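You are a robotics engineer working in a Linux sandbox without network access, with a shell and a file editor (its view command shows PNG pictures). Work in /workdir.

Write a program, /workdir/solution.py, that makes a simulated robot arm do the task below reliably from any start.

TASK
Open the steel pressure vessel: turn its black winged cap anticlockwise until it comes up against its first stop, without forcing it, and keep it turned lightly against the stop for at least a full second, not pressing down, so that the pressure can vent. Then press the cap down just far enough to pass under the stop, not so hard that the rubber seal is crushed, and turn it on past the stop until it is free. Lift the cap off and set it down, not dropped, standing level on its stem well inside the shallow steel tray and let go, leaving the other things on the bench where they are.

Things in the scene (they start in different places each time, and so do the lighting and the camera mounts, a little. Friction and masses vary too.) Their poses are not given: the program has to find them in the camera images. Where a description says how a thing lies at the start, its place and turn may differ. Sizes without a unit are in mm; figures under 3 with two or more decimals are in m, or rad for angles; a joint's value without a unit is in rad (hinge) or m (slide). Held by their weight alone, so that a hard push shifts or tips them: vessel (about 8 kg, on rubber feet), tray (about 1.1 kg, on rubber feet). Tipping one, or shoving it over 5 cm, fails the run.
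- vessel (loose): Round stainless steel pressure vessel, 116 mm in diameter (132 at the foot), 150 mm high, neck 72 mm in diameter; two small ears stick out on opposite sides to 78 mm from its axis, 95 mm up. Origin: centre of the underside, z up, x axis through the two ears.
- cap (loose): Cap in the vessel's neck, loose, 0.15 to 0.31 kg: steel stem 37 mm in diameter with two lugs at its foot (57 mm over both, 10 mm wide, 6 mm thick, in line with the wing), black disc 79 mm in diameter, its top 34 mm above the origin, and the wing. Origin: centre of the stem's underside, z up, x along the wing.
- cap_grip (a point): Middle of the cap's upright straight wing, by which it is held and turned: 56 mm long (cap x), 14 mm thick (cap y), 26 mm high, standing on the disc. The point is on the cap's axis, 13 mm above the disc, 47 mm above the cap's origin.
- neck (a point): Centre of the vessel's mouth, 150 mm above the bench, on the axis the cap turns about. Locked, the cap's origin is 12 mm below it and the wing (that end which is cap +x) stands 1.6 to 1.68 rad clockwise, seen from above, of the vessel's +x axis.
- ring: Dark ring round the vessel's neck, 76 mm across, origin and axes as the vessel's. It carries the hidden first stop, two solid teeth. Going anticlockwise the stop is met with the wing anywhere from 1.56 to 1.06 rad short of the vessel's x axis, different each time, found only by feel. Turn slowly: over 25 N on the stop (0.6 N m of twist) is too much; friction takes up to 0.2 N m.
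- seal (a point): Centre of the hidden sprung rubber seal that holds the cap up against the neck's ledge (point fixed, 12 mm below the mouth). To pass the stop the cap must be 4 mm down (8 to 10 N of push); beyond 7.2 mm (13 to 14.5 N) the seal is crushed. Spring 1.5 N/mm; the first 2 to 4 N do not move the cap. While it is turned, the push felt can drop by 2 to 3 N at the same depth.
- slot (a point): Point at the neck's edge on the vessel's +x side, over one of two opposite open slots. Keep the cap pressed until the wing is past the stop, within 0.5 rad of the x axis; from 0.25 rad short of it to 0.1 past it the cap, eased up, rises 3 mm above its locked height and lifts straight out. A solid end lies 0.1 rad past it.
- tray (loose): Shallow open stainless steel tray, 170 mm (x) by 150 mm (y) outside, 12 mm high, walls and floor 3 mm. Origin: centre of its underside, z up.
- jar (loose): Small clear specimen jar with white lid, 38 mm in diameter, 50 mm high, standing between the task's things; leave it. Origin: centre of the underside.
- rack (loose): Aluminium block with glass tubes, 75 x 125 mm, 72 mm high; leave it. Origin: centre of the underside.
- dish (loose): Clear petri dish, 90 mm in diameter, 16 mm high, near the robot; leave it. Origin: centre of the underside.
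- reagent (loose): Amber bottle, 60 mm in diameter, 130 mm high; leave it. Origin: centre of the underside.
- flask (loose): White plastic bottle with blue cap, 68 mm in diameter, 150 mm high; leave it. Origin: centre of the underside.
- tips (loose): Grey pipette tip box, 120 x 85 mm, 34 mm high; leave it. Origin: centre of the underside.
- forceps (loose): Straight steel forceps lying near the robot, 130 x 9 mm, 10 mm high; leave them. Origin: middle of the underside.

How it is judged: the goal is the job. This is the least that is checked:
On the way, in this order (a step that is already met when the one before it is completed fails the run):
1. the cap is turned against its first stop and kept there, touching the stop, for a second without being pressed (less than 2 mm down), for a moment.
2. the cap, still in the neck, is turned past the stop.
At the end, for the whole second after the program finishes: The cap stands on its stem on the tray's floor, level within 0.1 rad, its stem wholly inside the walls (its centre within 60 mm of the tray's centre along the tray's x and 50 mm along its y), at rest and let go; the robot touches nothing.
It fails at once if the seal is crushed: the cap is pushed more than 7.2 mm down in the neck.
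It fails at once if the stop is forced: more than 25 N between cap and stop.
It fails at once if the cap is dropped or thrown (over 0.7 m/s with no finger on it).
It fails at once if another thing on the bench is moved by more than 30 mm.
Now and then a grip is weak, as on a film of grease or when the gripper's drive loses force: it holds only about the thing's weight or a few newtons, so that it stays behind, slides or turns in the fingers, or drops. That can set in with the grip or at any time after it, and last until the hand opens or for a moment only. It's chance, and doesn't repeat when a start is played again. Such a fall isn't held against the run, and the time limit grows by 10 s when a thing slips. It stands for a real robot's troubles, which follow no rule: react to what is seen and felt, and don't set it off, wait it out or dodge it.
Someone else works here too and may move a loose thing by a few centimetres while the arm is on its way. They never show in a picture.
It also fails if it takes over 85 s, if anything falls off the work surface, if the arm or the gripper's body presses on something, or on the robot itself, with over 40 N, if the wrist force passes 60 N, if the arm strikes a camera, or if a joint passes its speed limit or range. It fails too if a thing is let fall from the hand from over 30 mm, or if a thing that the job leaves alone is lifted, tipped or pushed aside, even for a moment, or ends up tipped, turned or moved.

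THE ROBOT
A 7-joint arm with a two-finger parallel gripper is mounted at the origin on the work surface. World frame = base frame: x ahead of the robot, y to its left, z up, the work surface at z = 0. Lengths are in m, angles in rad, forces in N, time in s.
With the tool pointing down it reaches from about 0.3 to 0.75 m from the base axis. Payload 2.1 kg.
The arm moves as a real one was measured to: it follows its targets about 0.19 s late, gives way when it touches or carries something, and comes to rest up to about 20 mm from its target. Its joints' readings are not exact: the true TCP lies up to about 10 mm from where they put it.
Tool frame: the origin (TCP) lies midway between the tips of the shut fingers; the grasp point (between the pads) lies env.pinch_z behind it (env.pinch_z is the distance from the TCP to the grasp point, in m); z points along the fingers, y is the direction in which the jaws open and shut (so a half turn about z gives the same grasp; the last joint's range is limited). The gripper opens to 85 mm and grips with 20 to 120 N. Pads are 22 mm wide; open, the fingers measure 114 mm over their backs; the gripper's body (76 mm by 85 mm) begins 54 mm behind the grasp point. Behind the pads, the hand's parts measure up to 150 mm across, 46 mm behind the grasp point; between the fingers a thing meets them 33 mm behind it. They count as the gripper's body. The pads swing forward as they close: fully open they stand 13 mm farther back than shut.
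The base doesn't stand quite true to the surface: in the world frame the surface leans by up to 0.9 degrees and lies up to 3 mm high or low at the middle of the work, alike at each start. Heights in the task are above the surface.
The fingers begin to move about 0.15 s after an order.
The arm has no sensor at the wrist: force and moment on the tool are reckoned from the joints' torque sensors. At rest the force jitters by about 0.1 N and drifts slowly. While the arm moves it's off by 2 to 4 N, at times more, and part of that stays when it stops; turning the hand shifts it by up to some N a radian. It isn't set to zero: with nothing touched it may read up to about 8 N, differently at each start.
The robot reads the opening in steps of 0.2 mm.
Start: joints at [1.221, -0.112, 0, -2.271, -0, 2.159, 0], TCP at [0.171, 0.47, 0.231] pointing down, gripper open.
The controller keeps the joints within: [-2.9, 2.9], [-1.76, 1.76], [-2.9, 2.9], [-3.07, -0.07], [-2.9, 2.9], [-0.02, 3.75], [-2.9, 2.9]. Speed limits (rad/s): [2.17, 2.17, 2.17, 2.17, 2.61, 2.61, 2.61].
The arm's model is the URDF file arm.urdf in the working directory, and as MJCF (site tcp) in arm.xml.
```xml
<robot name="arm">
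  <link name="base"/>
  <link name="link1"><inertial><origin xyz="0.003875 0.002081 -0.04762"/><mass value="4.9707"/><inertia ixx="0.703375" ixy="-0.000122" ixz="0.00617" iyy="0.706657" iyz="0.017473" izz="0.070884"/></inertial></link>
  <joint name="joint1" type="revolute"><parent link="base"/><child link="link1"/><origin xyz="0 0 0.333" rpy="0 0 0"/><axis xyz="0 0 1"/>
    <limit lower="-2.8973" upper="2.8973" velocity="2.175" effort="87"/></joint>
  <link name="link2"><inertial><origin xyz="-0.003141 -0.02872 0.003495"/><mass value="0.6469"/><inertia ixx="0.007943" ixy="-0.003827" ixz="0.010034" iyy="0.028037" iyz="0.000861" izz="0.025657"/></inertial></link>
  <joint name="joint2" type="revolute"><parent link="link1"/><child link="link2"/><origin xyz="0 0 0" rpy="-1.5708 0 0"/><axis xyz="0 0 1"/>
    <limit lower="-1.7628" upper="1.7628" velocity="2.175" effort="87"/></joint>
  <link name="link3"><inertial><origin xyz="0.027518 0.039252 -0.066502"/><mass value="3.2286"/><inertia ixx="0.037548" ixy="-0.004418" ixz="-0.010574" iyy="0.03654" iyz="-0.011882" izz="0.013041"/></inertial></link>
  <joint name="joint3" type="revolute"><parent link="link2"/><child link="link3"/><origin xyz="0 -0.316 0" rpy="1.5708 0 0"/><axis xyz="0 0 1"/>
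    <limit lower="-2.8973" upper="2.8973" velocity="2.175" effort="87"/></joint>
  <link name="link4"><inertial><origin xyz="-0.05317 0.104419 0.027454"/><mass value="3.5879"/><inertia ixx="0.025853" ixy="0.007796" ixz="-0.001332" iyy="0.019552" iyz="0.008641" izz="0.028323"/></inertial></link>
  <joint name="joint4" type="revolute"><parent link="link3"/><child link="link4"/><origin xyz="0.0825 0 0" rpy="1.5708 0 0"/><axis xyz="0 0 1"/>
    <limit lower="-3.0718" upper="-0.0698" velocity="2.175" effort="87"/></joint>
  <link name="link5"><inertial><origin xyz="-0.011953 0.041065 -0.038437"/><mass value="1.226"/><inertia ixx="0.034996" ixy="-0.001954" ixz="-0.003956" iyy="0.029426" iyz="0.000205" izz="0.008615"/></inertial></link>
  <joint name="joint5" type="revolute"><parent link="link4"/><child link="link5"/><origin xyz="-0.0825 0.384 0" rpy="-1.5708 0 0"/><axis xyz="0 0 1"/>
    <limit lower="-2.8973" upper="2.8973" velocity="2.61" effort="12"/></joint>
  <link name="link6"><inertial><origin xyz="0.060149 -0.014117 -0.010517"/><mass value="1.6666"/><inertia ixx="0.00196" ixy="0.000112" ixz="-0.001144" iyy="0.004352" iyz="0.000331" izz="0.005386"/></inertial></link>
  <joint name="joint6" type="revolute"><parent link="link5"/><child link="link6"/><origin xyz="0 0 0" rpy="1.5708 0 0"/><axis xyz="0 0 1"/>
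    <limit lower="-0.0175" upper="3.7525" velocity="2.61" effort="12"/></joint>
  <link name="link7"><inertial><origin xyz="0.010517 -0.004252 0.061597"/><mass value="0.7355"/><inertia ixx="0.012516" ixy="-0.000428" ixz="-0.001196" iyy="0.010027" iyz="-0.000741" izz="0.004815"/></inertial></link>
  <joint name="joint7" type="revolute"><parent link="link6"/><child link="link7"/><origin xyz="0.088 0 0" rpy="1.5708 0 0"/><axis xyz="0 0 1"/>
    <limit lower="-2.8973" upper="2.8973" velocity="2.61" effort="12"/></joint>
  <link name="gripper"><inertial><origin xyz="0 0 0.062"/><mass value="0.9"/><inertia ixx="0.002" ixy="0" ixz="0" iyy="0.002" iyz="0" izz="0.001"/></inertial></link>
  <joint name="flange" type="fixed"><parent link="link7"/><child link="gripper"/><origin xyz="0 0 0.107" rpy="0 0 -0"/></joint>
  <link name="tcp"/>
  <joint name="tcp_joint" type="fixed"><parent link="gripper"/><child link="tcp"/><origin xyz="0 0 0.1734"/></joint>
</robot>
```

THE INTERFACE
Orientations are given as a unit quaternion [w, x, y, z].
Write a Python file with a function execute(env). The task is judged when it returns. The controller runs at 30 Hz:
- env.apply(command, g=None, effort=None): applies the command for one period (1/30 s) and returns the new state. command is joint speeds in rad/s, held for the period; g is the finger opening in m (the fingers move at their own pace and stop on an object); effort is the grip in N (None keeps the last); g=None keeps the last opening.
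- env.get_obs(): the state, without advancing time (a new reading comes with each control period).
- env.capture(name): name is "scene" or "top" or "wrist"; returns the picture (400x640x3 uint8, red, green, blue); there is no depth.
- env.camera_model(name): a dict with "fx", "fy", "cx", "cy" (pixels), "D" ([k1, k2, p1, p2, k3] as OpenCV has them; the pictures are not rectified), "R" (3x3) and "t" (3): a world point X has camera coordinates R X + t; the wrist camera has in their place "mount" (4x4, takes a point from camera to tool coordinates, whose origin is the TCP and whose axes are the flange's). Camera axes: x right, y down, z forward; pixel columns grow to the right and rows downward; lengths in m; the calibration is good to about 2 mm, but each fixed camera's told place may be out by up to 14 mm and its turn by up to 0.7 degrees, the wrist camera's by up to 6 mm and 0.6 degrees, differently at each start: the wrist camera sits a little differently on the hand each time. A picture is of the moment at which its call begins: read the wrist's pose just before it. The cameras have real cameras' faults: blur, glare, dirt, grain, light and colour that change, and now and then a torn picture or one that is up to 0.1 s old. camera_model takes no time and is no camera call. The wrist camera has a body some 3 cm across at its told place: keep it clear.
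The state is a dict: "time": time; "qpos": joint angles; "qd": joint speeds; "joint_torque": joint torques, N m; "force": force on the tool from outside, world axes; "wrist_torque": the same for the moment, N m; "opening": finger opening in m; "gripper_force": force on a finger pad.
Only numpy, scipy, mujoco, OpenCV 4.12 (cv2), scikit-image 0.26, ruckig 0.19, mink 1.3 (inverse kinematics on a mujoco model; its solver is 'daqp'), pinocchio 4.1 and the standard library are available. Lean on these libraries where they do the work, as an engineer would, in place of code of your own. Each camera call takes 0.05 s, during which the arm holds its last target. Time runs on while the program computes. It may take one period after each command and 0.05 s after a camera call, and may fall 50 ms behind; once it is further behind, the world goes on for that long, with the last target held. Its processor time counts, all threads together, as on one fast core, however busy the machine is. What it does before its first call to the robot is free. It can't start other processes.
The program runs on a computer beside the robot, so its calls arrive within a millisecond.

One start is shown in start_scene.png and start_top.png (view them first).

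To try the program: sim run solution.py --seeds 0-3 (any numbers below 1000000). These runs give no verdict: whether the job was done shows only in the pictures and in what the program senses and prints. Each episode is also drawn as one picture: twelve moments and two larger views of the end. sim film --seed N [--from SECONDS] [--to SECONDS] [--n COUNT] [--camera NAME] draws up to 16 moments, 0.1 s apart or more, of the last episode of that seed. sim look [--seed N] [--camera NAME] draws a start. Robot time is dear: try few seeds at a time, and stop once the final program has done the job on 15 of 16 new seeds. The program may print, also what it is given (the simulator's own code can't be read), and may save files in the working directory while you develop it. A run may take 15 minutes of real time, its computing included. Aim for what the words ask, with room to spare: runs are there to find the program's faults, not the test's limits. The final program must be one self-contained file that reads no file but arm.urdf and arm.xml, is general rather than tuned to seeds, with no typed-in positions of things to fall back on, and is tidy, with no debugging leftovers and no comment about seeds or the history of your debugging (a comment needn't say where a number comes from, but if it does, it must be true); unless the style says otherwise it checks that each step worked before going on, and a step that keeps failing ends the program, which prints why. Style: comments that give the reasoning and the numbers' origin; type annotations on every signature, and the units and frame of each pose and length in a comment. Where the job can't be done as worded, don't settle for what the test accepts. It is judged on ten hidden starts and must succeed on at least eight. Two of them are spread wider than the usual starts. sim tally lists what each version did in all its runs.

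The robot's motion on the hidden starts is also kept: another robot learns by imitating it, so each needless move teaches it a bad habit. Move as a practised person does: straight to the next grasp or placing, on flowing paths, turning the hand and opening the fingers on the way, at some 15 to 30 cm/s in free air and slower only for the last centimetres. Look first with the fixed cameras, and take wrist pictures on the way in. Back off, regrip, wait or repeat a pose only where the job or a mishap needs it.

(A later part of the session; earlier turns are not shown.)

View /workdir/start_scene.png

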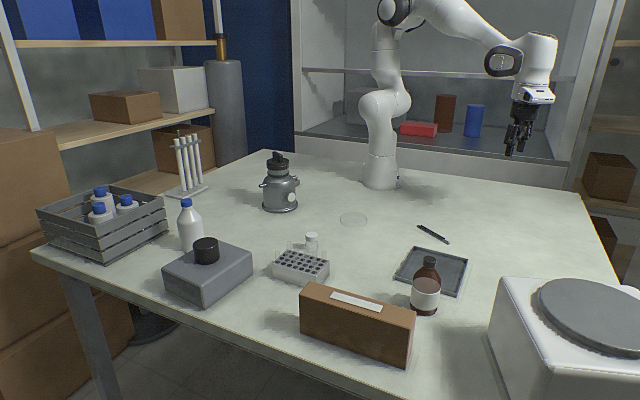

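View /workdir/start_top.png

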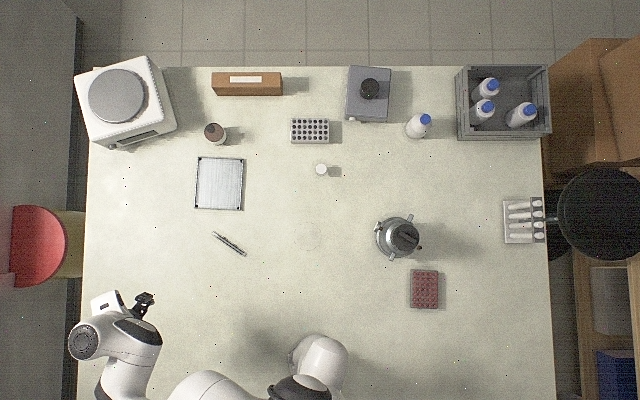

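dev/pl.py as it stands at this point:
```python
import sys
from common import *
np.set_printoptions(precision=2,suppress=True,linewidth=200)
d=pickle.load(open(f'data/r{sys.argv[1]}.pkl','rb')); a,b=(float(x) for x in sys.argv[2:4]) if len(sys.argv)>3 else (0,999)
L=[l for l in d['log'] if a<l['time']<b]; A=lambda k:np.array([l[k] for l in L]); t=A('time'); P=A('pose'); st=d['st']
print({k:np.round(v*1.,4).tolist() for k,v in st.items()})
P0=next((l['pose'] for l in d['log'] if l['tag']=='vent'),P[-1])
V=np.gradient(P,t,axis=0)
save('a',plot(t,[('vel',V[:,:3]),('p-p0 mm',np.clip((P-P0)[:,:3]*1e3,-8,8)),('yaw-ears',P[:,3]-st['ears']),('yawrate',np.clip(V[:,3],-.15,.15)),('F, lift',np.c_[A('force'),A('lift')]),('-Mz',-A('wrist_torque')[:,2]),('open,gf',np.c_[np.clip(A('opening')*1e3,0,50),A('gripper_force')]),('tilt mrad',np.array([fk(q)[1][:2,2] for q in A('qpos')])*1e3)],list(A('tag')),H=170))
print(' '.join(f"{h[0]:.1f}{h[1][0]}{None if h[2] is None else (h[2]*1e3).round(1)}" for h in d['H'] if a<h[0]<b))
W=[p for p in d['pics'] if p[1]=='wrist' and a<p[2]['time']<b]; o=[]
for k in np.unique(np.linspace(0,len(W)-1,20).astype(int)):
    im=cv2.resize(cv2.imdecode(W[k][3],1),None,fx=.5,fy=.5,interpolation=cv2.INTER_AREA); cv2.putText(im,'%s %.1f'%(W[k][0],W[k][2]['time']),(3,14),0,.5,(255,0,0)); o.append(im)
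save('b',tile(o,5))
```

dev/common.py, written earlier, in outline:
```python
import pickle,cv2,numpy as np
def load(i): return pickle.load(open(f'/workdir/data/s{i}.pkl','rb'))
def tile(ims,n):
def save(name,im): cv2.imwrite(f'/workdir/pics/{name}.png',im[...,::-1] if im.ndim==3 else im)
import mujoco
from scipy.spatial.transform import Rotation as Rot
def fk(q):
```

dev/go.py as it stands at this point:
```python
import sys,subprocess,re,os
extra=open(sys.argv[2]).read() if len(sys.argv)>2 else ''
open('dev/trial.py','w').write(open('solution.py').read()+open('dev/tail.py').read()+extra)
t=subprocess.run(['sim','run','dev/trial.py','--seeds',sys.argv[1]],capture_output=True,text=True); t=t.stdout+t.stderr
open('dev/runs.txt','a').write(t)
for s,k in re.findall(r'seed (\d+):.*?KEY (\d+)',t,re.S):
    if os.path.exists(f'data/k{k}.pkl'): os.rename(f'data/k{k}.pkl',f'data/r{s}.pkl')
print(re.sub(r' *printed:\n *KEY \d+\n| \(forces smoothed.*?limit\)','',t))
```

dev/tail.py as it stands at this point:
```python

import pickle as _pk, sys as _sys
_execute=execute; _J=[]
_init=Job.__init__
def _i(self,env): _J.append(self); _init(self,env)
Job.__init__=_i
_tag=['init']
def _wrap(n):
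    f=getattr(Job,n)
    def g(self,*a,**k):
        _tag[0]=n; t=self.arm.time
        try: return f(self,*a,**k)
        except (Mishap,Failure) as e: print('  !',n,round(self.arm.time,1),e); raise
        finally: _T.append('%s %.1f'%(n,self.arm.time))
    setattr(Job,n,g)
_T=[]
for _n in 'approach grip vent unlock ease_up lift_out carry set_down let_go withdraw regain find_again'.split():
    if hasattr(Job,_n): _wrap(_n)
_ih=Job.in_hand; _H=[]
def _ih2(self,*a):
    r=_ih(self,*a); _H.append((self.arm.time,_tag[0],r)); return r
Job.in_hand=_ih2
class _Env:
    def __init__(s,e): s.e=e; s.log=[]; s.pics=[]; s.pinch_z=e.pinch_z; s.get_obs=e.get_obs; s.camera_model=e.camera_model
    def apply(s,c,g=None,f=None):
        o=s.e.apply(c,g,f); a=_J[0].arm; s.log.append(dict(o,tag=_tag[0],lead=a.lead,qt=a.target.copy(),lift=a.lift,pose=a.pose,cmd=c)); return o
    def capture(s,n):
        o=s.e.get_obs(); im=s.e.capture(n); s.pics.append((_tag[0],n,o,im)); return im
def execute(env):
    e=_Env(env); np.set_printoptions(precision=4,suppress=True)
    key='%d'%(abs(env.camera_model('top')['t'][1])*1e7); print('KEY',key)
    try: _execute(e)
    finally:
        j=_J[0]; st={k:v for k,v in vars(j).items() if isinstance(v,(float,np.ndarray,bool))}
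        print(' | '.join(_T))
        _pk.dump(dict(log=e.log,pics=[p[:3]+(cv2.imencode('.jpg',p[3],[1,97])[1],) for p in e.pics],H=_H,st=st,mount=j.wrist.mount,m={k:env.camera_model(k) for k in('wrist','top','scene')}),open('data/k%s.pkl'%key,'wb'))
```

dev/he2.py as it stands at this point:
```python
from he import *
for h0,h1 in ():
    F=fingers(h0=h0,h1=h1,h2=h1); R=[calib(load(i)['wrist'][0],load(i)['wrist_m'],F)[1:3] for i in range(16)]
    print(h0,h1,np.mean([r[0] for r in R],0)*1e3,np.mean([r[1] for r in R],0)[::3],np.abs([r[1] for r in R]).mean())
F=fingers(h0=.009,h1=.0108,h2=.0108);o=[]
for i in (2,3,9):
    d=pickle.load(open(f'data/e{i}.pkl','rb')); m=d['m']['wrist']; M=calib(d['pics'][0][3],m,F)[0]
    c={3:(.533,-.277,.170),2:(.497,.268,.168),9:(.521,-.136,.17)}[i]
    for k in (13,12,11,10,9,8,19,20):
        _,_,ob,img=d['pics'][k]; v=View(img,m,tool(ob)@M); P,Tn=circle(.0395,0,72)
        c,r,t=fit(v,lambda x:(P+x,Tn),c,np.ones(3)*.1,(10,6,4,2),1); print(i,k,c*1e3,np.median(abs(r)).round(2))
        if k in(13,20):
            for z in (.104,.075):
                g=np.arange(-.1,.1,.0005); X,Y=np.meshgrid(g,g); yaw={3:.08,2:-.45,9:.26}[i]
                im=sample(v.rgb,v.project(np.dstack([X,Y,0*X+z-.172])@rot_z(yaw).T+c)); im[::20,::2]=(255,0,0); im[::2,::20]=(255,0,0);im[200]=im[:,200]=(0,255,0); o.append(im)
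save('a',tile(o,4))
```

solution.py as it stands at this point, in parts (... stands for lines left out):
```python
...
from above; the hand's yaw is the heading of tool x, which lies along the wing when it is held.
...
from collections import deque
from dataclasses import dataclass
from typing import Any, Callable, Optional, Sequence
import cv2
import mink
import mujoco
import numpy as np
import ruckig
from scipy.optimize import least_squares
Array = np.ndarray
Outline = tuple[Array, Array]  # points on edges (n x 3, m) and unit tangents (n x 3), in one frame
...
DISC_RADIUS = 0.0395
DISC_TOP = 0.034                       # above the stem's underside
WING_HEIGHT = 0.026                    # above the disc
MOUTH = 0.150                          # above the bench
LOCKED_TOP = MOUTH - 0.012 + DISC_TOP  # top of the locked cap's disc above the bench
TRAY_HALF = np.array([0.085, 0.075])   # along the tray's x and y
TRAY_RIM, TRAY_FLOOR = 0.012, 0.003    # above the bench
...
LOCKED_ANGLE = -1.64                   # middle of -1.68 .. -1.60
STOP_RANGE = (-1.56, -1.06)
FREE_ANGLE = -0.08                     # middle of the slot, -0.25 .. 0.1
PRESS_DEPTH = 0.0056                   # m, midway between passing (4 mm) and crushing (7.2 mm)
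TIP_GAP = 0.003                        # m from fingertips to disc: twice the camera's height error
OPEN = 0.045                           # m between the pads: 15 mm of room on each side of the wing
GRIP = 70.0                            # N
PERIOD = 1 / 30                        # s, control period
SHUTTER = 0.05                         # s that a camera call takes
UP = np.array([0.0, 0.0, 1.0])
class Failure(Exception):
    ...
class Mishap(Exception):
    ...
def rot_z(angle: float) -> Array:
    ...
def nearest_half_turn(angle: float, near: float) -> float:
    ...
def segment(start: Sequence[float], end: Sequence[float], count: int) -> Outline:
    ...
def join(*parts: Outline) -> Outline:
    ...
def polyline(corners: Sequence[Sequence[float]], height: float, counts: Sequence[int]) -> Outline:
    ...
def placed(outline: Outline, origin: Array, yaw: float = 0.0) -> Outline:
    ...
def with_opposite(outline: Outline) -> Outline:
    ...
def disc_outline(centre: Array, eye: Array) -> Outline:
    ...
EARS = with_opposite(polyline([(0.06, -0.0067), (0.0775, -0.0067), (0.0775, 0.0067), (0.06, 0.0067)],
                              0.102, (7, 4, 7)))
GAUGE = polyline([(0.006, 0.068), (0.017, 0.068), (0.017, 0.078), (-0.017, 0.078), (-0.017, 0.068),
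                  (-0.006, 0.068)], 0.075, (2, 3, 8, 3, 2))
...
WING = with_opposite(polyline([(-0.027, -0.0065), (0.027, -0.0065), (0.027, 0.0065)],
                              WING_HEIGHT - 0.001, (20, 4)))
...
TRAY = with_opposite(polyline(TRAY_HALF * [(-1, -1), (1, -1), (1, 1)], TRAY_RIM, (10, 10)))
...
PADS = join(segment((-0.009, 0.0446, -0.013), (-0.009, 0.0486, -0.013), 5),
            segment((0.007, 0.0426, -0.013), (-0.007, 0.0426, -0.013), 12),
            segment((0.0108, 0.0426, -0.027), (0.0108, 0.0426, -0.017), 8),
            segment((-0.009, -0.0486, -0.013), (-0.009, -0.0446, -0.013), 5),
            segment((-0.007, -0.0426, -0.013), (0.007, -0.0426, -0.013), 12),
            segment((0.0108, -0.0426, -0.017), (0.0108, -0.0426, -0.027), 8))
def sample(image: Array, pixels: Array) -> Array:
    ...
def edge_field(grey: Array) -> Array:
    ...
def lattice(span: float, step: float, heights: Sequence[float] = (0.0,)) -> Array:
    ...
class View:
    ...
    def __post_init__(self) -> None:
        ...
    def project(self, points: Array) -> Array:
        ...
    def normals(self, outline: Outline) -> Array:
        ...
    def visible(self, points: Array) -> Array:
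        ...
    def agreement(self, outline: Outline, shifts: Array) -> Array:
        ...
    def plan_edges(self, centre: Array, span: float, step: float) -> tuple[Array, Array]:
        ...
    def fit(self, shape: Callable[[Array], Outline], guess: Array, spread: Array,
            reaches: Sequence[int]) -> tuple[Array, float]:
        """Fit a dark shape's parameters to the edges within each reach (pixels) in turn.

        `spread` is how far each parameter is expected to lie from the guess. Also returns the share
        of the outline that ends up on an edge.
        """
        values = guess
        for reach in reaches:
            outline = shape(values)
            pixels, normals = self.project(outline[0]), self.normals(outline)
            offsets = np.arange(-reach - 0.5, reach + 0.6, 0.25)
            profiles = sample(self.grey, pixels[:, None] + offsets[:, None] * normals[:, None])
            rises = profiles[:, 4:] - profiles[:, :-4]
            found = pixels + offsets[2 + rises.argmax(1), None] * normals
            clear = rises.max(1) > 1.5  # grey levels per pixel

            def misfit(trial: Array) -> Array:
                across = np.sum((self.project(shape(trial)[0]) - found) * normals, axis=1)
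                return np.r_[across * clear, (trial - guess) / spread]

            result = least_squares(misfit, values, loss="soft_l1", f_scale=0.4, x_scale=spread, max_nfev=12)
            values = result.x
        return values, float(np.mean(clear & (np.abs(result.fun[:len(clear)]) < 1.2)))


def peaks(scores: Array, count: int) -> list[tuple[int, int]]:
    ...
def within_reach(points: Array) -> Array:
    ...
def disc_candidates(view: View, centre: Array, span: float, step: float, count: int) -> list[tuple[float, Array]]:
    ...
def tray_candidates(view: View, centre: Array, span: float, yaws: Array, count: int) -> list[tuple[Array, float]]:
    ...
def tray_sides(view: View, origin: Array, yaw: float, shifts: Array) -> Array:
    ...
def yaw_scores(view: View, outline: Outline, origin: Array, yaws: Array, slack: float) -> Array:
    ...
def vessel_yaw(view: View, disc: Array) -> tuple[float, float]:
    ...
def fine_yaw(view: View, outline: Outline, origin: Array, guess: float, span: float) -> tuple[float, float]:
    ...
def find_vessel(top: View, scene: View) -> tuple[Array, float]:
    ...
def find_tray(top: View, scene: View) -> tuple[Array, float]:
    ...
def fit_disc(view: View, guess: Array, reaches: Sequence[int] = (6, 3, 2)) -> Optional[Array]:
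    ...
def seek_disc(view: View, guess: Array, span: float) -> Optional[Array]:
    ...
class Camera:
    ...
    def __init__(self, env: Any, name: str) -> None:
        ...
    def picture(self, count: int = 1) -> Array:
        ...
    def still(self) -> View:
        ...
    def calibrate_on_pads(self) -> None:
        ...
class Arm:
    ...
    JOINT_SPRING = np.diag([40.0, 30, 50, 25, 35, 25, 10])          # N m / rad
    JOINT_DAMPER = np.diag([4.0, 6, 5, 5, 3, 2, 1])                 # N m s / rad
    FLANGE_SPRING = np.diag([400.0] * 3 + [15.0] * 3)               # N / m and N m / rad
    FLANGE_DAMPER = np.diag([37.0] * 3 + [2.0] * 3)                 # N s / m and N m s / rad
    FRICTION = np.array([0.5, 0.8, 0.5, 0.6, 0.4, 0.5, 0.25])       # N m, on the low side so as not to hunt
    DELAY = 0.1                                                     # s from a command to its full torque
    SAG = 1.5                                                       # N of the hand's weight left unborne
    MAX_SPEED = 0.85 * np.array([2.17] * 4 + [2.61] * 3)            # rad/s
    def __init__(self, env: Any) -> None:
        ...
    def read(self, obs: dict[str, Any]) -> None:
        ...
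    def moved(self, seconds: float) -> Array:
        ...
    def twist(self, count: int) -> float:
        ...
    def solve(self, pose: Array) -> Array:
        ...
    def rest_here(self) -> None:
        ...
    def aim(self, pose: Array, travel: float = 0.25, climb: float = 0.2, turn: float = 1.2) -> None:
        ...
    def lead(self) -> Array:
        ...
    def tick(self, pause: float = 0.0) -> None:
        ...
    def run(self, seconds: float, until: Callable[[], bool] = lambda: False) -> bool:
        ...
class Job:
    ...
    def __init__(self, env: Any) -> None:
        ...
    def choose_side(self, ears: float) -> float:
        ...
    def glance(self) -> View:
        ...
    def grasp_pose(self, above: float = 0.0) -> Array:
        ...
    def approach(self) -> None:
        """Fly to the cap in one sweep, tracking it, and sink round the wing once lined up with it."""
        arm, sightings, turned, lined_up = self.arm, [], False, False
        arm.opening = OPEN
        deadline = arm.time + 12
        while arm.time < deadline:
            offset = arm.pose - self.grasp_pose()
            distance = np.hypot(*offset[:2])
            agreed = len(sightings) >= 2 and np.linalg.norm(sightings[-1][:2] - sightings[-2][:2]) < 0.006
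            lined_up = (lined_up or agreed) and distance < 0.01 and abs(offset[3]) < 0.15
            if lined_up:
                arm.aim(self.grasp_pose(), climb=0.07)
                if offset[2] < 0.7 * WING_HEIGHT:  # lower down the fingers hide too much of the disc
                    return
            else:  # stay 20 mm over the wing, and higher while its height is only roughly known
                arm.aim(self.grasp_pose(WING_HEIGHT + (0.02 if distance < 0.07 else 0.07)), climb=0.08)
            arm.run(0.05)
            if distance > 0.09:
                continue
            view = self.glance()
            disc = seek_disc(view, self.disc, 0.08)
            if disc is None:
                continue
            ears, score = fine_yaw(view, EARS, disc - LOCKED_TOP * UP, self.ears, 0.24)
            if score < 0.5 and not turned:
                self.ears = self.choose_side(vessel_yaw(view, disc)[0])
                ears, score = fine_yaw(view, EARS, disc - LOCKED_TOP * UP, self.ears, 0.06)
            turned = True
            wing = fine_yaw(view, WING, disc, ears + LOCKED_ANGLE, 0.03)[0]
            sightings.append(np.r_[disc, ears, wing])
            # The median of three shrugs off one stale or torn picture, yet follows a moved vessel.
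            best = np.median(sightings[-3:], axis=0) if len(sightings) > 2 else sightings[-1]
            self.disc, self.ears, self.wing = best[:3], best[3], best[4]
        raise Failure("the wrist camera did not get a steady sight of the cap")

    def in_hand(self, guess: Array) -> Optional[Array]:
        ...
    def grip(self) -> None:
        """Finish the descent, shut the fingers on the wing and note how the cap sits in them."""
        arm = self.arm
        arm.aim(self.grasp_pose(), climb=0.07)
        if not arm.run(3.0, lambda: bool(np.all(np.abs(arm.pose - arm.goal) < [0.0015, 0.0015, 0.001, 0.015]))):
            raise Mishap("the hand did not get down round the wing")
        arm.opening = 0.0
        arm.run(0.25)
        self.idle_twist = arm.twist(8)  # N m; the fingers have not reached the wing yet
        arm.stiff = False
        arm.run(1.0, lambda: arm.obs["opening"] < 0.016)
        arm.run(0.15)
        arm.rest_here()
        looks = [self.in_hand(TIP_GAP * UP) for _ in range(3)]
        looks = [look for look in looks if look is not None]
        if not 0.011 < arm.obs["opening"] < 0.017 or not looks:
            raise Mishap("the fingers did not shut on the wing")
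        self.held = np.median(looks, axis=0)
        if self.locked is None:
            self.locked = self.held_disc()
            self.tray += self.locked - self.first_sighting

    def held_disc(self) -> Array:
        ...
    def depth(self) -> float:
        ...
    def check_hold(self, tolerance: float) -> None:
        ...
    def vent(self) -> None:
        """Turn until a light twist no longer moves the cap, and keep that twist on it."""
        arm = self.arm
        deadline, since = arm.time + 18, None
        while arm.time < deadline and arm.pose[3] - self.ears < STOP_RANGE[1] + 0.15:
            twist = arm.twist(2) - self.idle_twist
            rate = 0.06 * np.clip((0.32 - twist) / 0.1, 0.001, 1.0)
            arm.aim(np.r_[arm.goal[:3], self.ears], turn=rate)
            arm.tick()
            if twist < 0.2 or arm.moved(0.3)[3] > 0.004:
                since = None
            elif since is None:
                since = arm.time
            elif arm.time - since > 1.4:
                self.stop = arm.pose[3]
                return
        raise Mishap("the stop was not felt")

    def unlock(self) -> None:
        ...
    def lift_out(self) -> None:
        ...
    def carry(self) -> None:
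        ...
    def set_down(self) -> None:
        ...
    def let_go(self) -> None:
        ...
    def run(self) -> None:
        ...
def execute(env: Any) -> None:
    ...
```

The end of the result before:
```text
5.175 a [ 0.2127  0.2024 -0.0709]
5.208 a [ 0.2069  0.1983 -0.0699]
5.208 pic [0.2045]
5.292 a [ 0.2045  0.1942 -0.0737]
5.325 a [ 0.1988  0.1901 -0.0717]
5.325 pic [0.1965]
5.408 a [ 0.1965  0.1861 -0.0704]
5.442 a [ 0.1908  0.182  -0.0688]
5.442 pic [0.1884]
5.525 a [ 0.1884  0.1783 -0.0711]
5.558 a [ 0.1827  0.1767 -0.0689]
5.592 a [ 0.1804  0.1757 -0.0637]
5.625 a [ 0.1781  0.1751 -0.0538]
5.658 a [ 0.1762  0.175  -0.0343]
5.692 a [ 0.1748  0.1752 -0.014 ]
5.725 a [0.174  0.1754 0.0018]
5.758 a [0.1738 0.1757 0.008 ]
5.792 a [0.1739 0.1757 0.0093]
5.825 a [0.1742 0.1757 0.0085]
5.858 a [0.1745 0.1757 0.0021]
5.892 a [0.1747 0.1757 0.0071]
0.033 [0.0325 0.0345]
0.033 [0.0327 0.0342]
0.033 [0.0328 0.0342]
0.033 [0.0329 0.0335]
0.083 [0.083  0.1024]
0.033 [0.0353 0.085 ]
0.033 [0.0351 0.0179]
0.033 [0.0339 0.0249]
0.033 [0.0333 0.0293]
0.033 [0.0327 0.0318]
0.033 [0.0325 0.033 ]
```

```bash
cd /workdir; python3 - <<'E'
s=open('solution.py').read()
s=s.replace("np.clip((0.32 - twist) / 0.1, 0.001, 1.0)","np.clip((0.35 - twist) / 0.1, 0.01, 1.0)")
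s=s.replace("""        arm.aim(self.grasp_pose(), climb=0.07)
        if not arm.run(3.0""","""        arm.aim(self.grasp_pose(), climb=0.03)
        if not arm.run(3.0""")
open('solution.py','w').write(s)
s=open('dev/tail.py').read()
s=s.replace("a=_J[0].arm; s.log","a=_J[0].arm; a.read(o); a.trail.pop(); s.log")
open('dev/tail.py','w').write(s)
E
python3 dev/go.py 3; python3 dev/pl.py 3 5 99
```

View /workdir/pics/a.png

```text
seed 3: ran (18.5 s, 0.47 s of it while the program computed)
  peaks: {'wrist_N': 11.79, 'joint_speed': 0.35}
      ! unlock 17.1 the cap slid in the fingers
    Gave up: the cap slid in the fingers.
    approach 5.5 | grip 6.4 | vent 13.3 | unlock 17.1
seed 3 drawn, picture: /workdir/pics/film_23_3.png
1 run

{'disc': [0.5332, -0.28, 0.1725], 'ears': 0.1052, 'wing': -1.5108, 'tray': [0.5214, 0.1954, 0.0004], 'tray_yaw': -0.2094, 'first_sighting': [0.535, -0.281, 0.172], 'locked': [0.5336, -0.2796, 0.1724], 'held': [-0.0018, 0.0002, 0.0036], 'stop': -1.2166, 'in_neck': 1.0, 'idle_twist': -0.069}
6.2g[-1.8  0.3  3.7] 6.3g[-1.9  0.2  3.5] 6.4g[-1.8  0.2  3.6] 13.5uNone 13.6u[-2.2  0.2  3.7] 13.8u[-3.2  0.1  3.8] 14.1u[-2.1  0.2  4. ] 14.3uNone 14.4u[-3.4  0.1  4.1] 14.7uNone 14.7u[-3.3  0.1  4.1] 15.0u[-1.9  0.3  3.8] 15.2uNone 15.3u[-1.9  0.3  3.8] 15.6u[-1.9  0.3  3.8] 15.8u[-3.4  0.1  3.8] 16.1u[-2.3  0.2  3.7] 16.3u[-1.9  0.3  3.7] 16.6u[-1.9  0.2  3.7] 16.8u[-2.4  0.2  3.9] 17.1uNone 17.1uNone
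```

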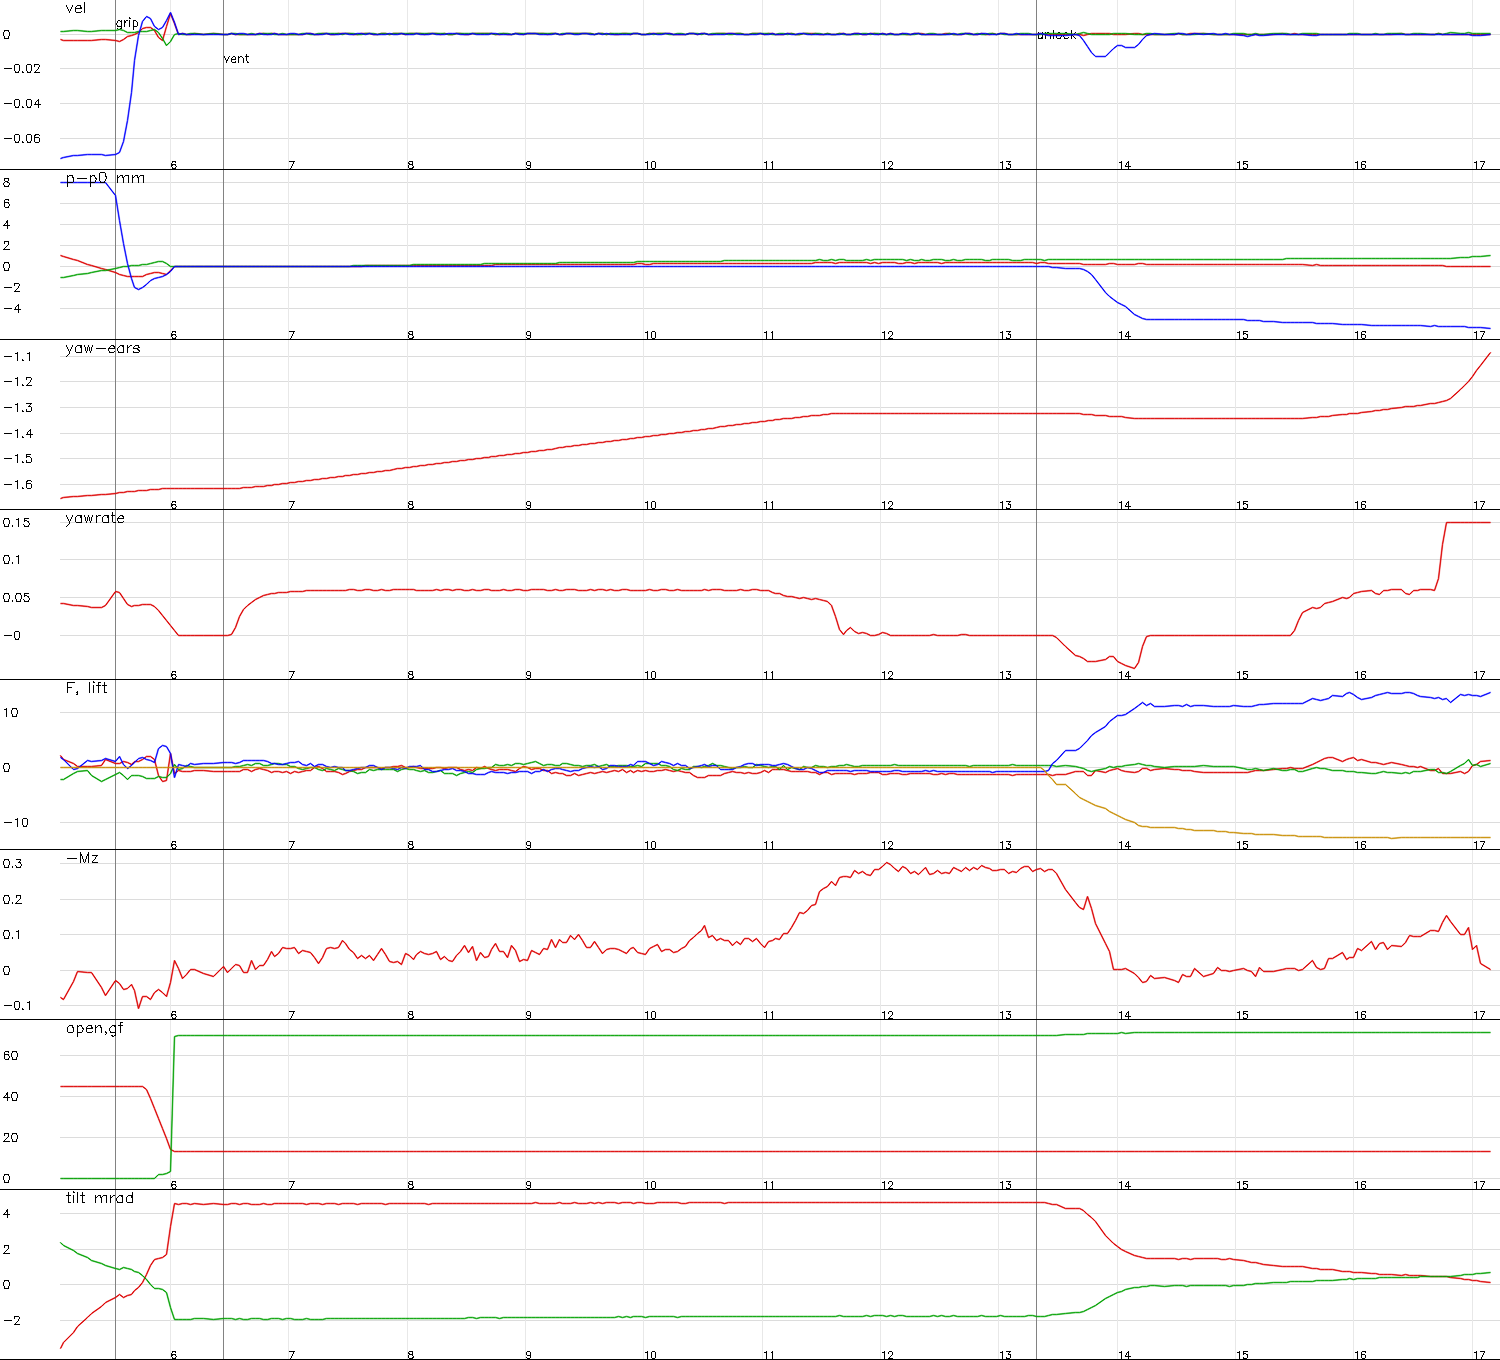

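```bash
cd /workdir; cat >> dev/common.py <<'E'
import sys; sys.path.insert(0,'/workdir')
def run(i): return pickle.load(open(f'/workdir/data/r{i}.pkl','rb'))
def wview(d,p):
    import solution as S
    class E:
        def camera_model(s,n): return d['m'][n]
        def capture(s,n): return cv2.imdecode(p[3],1)
    c=S.Camera(E(),p[1]); a,R,_=fk(p[2]['qpos']); T=np.eye(4);T[:3,:3]=R;T[:3,3]=a
    return S.View(c.picture(),c.lens,T@d['mount'],T,p[2]['opening']) if p[1]=='wrist' else S.View(c.picture(),c.lens,c.mount)
def zoom(v,sets,c,half,f=3):
    x,y=int(c[0])-half,int(c[1])-half; g=cv2.cvtColor((255*(v.grey/v.grey.max())**.6).astype(np.uint8),cv2.COLOR_GRAY2RGB)
    im=cv2.warpAffine(g,np.array([[f,0,-x*f],[0,f,-y*f]],float),(2*half*f,)*2,flags=cv2.INTER_CUBIC)
    for uv,col in zip(sets,COL):
        for p in uv: cv2.circle(im,(int(round((p[0]-x)*f)),int(round((p[1]-y)*f))),2,col,-1)
    return im
E
python3 - <<'E'
import sys; sys.path.insert(0,'dev')
from common import *
import solution as S
np.set_printoptions(precision=2,suppress=True,linewidth=200)
d=run(3)
print([(round(l['opening']*1e3,1),round(l['gripper_force'],1),round(float(l['pose'][2])*1e3,2)) for l in d['log'] if 5.7<l['time']<6.2])
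e=pickle.load(open('data/e3.pkl','rb')); print(max(l['gripper_force'] for l in e['log']))
o=[]
for p in [d['pics'][k] for k in (-20,-10,-1)]:
    v=wview(d,p); c=v.tool[:3,3]+v.tool[:3,:3]@d['st']['held']; P=S.disc_outline(c,v.eye)[0]; m=v.visible(P)
    o.append(zoom(v,[v.project(P[m]),v.project(P[~m]),v.project(S.placed(S.WING,c,np.arctan2(v.tool[1,0],v.tool[0,0]))[0]),v.project(S.placed(S.EARS,d['st']['locked']-[0,0,.172],d['st']['ears'])[0])],(300,245),155,2))
save('a',tile(o,3))
E
sim film --seed 3 --from 5.6 --to 6.2 --n 4 --camera scene; sim film --seed 3 --camera side
```

View /workdir/pics/a.png

View /workdir/pics/film_23_3.png

```text
[(44.9, 0.0, 173.78), (44.9, 0.0, 173.96), (43.5, 0.0, 174.28), (39.2, 0.0, 174.63), (34.2, 0.0, 174.86), (29.3, 1.7, 174.92), (24.3, 1.9, 175.02), (19.2, 2.0, 175.19), (14.2, 3.0, 175.54), (12.8, 69.6, 176.03), (12.8, 70.1, 176.0), (12.8, 69.9, 176.01), (12.8, 70.0, 176.01), (12.8, 70.0, 176.0)]
0.0
picture: /workdir/pics/part_0_3.png
refused: cameras: scene, top, wrist
```

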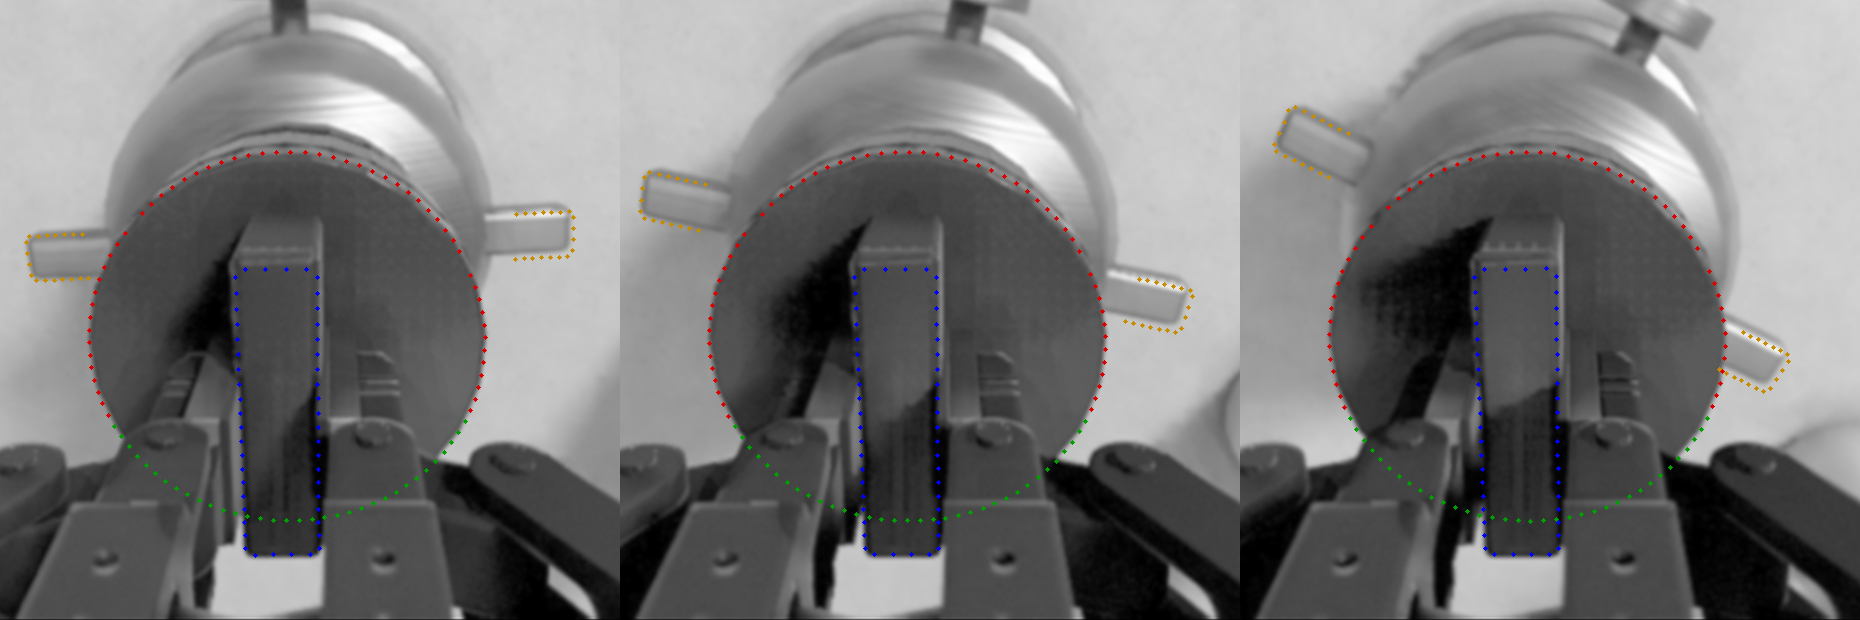

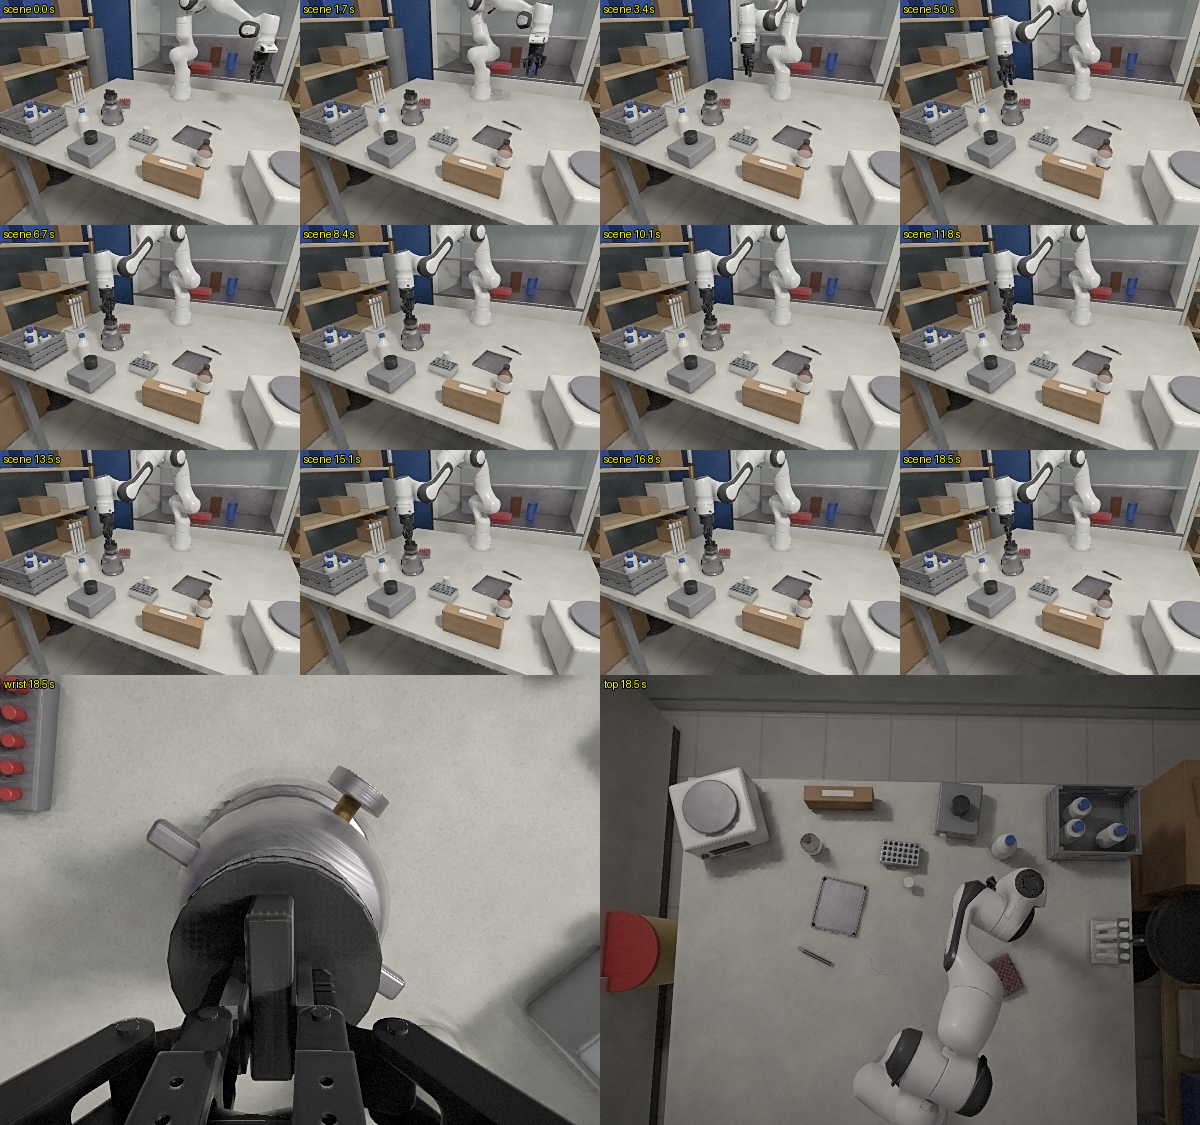

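```bash
cd /workdir; python3 - <<'E'
s=open('solution.py').read()
s=s.replace("""            rises = profiles[:, 4:] - profiles[:, :-4]
""","""            # Going outward, the shape's own edge is the one that most multiplies the brightness reached
            # so far; brighter edges behind it count for little. The steepest point there locates it.
            reached = np.log(np.maximum.accumulate(profiles, axis=1) + 10)
            own = (reached[:, 4:] - reached[:, :-4]).argmax(1)
            rises = (profiles[:, 4:] - profiles[:, :-4]) * (np.abs(np.arange(len(offsets) - 4) - own[:, None]) <= 5)
""")
open('solution.py','w').write(s)
E
cat > dev/rad.py <<'E'
from common import *
import solution as S
np.set_printoptions(precision=1,suppress=True,linewidth=200)
sh=[];f0=S.View.fit
def f(*a): r=f0(*a); sh.append(r[1]); return r
S.View.fit=f
D=[]
for i,c in((2,(.496,.263,.17)),(3,(.533,-.281,.171)),(9,(.523,-.139,.171))):
    d=pickle.load(open(f'data/e{i}.pkl','rb'))
    class E:
        def camera_model(s,n): return d['m'][n]
        def capture(s,n): return d['pics'][0][3]
    w=S.Camera(E(),'wrist'); w.calibrate_on_pads(); d['mount']=w.mount
    D.append(([wview(d,p[:3]+(cv2.imencode('.png',p[3])[1],)) for p in d['pics'][8:14]+d['pics'][20:21]],np.array(c)))
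d=run(3); D.append(([wview(d,p) for p in d['pics'][13:]],d['st']['disc']))
for r in (.0395,.0389):
  S.DISC_RADIUS=r; print(r)
  for V,c in D:
    o=[]
    for v in V:
        x=S.fit_disc(v,c if v.opening>.02 or v.tool[2,3]>.2 else v.tool[:3,3]-[0,0,.002],(8,4,2)); o.append(np.r_[v.tool[2,3],(x-c) if x is not None else [np.nan]*3,sh[-1]/10]*1e3)
    print(np.array(o).T)
E
python3 dev/rad.py
```

```text
0.0395
[[306.4 304.9 286.6 252.5 225.9 219.9 242.3]
 [  1.6   1.5   0.8  -0.5  -1.4  -1.6   0.5]
 [ -2.4  -2.3  -2.   -1.6  -0.9  -0.8   0.4]
 [ -3.   -2.8  -2.3  -2.3  -1.4  -1.   -0.8]
 [ 93.3  98.9  90.   82.2  89.6  84.7  93.3]]
[[306.5 305.1 286.5 252.3 225.8 219.8 242. ]
 [ -0.3  -0.3  -0.3  -0.2  -0.1  -0.1   3.9]
 [ -3.2  -3.2  -2.5  -1.3  -0.4  -0.1   0.4]
 [ -1.4  -1.7  -1.5  -0.6  -0.3   0.   -1.1]
 [ 92.2  90.   88.9  83.3  86.7  92.9  84.4]]
[[305.9 304.7 286.5 252.4 225.9 219.8 242.2]
 [  0.3   0.3   0.1  -0.2  -0.5  -0.6   1.4]
 [ -3.2  -3.   -2.6  -1.9  -1.1  -0.9   0.1]
 [ -2.3  -1.9  -1.8  -1.3  -0.4  -0.1   0.1]
 [ 94.4  91.1  88.9  87.8  91.   89.1  84.4]]
[[252.5 244.9 237.6 229.3 220.9 212.7 204.6 196.5 188.4 176.  176.  176.  175.9 175.8 174.8 172.2 171.  171.  171.  171.  171.  170.8 170.8 170.7 170.6 170.5 170.4 170.4 170.3 170.2 170.2]
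 [ -0.5  -0.4  -0.4  -0.4  -0.3  -0.3  -0.2  -0.    0.    0.4   0.4   0.4   0.2   0.1   0.1   0.1   0.1   0.1   0.1   0.1   0.1   0.    0.    0.   -0.1  -0.1  -0.2  -0.2  -0.2  -0.5  -0.6]
 [ -2.2  -2.   -1.8  -1.4  -1.1  -0.8  -0.4  -0.    0.4   0.4   0.4   0.4   0.9   0.9   0.9   0.9   0.9   0.9   0.9   0.9   0.9   0.9   0.9   0.9   0.9   1.    0.9   0.9   0.9   0.9   0.9]
 [ -1.7  -1.8  -1.7  -1.7  -1.6  -1.3  -0.7   0.2   0.7  -0.2  -0.2  -0.2  -0.3  -0.4  -1.4  -4.1  -5.1  -5.3  -5.2  -5.1  -5.2  -5.4  -5.4  -5.5  -5.7  -5.6  -5.9  -5.7  -6.   -6.1  -6.1]
 [ 89.7  84.5  83.1  85.   83.8  91.5  89.8  90.7  92.7  92.6  92.6  92.6  90.7  90.7  87.   83.3  90.7  90.7  90.7  90.7  88.9  88.9  90.7  90.7  85.2  88.9  85.2  90.6  87.   85.2  83. ]]
0.0389
[[306.4 304.9 286.6 252.5 225.9 219.9 242.3]
 [  2.3   2.2   1.6   0.2  -0.6  -0.9  -0.2]
 [ -1.2  -1.1  -0.8  -0.5   0.2   0.3   0.9]
 [  1.4   1.4   1.7   1.    1.6   1.8   2.5]
 [ 94.4  98.9  91.1  82.2  89.7  86.1  95.6]]
[[306.5 305.1 286.5 252.3 225.8 219.8 242. ]
 [ -0.2  -0.2  -0.2  -0.1   0.1   0.1   2.9]
 [ -2.   -2.1  -1.4  -0.3   0.7   0.9   0.7]
 [  2.9   2.3   2.4   2.7   2.7   2.8   2.1]
 [ 92.2  90.   88.9  84.4  86.7  87.8  85.7]]
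[[305.9 304.7 286.5 252.4 225.9 219.8 242.2]
 [  0.3   0.3   0.1  -0.2  -0.4  -0.5   0.6]
 [ -1.8  -1.6  -1.3  -0.6   0.2   0.4   0.4]
 [  2.    2.3   2.1   1.9   2.6   2.9   3.2]
 [ 90.   92.2  85.6  86.7  94.1  89.1  86.7]]
[[252.5 244.9 237.6 229.3 220.9 212.7 204.6 196.5 188.4 176.  176.  176.  175.9 175.8 174.8 172.2 171.  171.  171.  171.  171.  170.8 170.8 170.7 170.6 170.5 170.4 170.4 170.3 170.2 170.2]
 [ -0.3  -0.3  -0.3  -0.2  -0.1  -0.1  -0.    0.1   0.1   0.5   0.5   0.5  -0.1  -0.1  -0.1  -0.1  -0.1  -0.1  -0.1  -0.1  -0.1  -0.2  -0.2  -0.2  -0.2  -0.3  -0.4  -0.5  -0.5  -0.9  -1.1]
 [ -1.1  -1.   -0.8  -0.5  -0.1   0.2   0.6   1.    1.4   1.4   1.4   1.4   1.9   1.9   1.9   1.9   1.9   1.9   1.9   1.9   2.    2.    2.    1.9   1.9   2.    2.    1.9   1.9   1.8   1.8]
 [  1.6   1.3   1.4   1.3   1.2   1.4   1.8   2.8   2.9   2.    2.    2.    1.9   1.7   0.8  -1.8  -3.   -3.   -2.9  -3.   -3.   -3.2  -3.2  -3.3  -3.6  -3.5  -3.5  -3.5  -3.7  -3.9  -3.9]
 [ 90.8  86.2  83.1  83.8  84.   91.7  90.   90.7  95.1  92.6  92.6  92.6  88.9  90.7  88.9  85.2  90.7  90.7  88.9  90.7  90.7  88.9  88.9  90.7  85.2  88.9  85.2  90.6  87.   85.2  81.1]]
```

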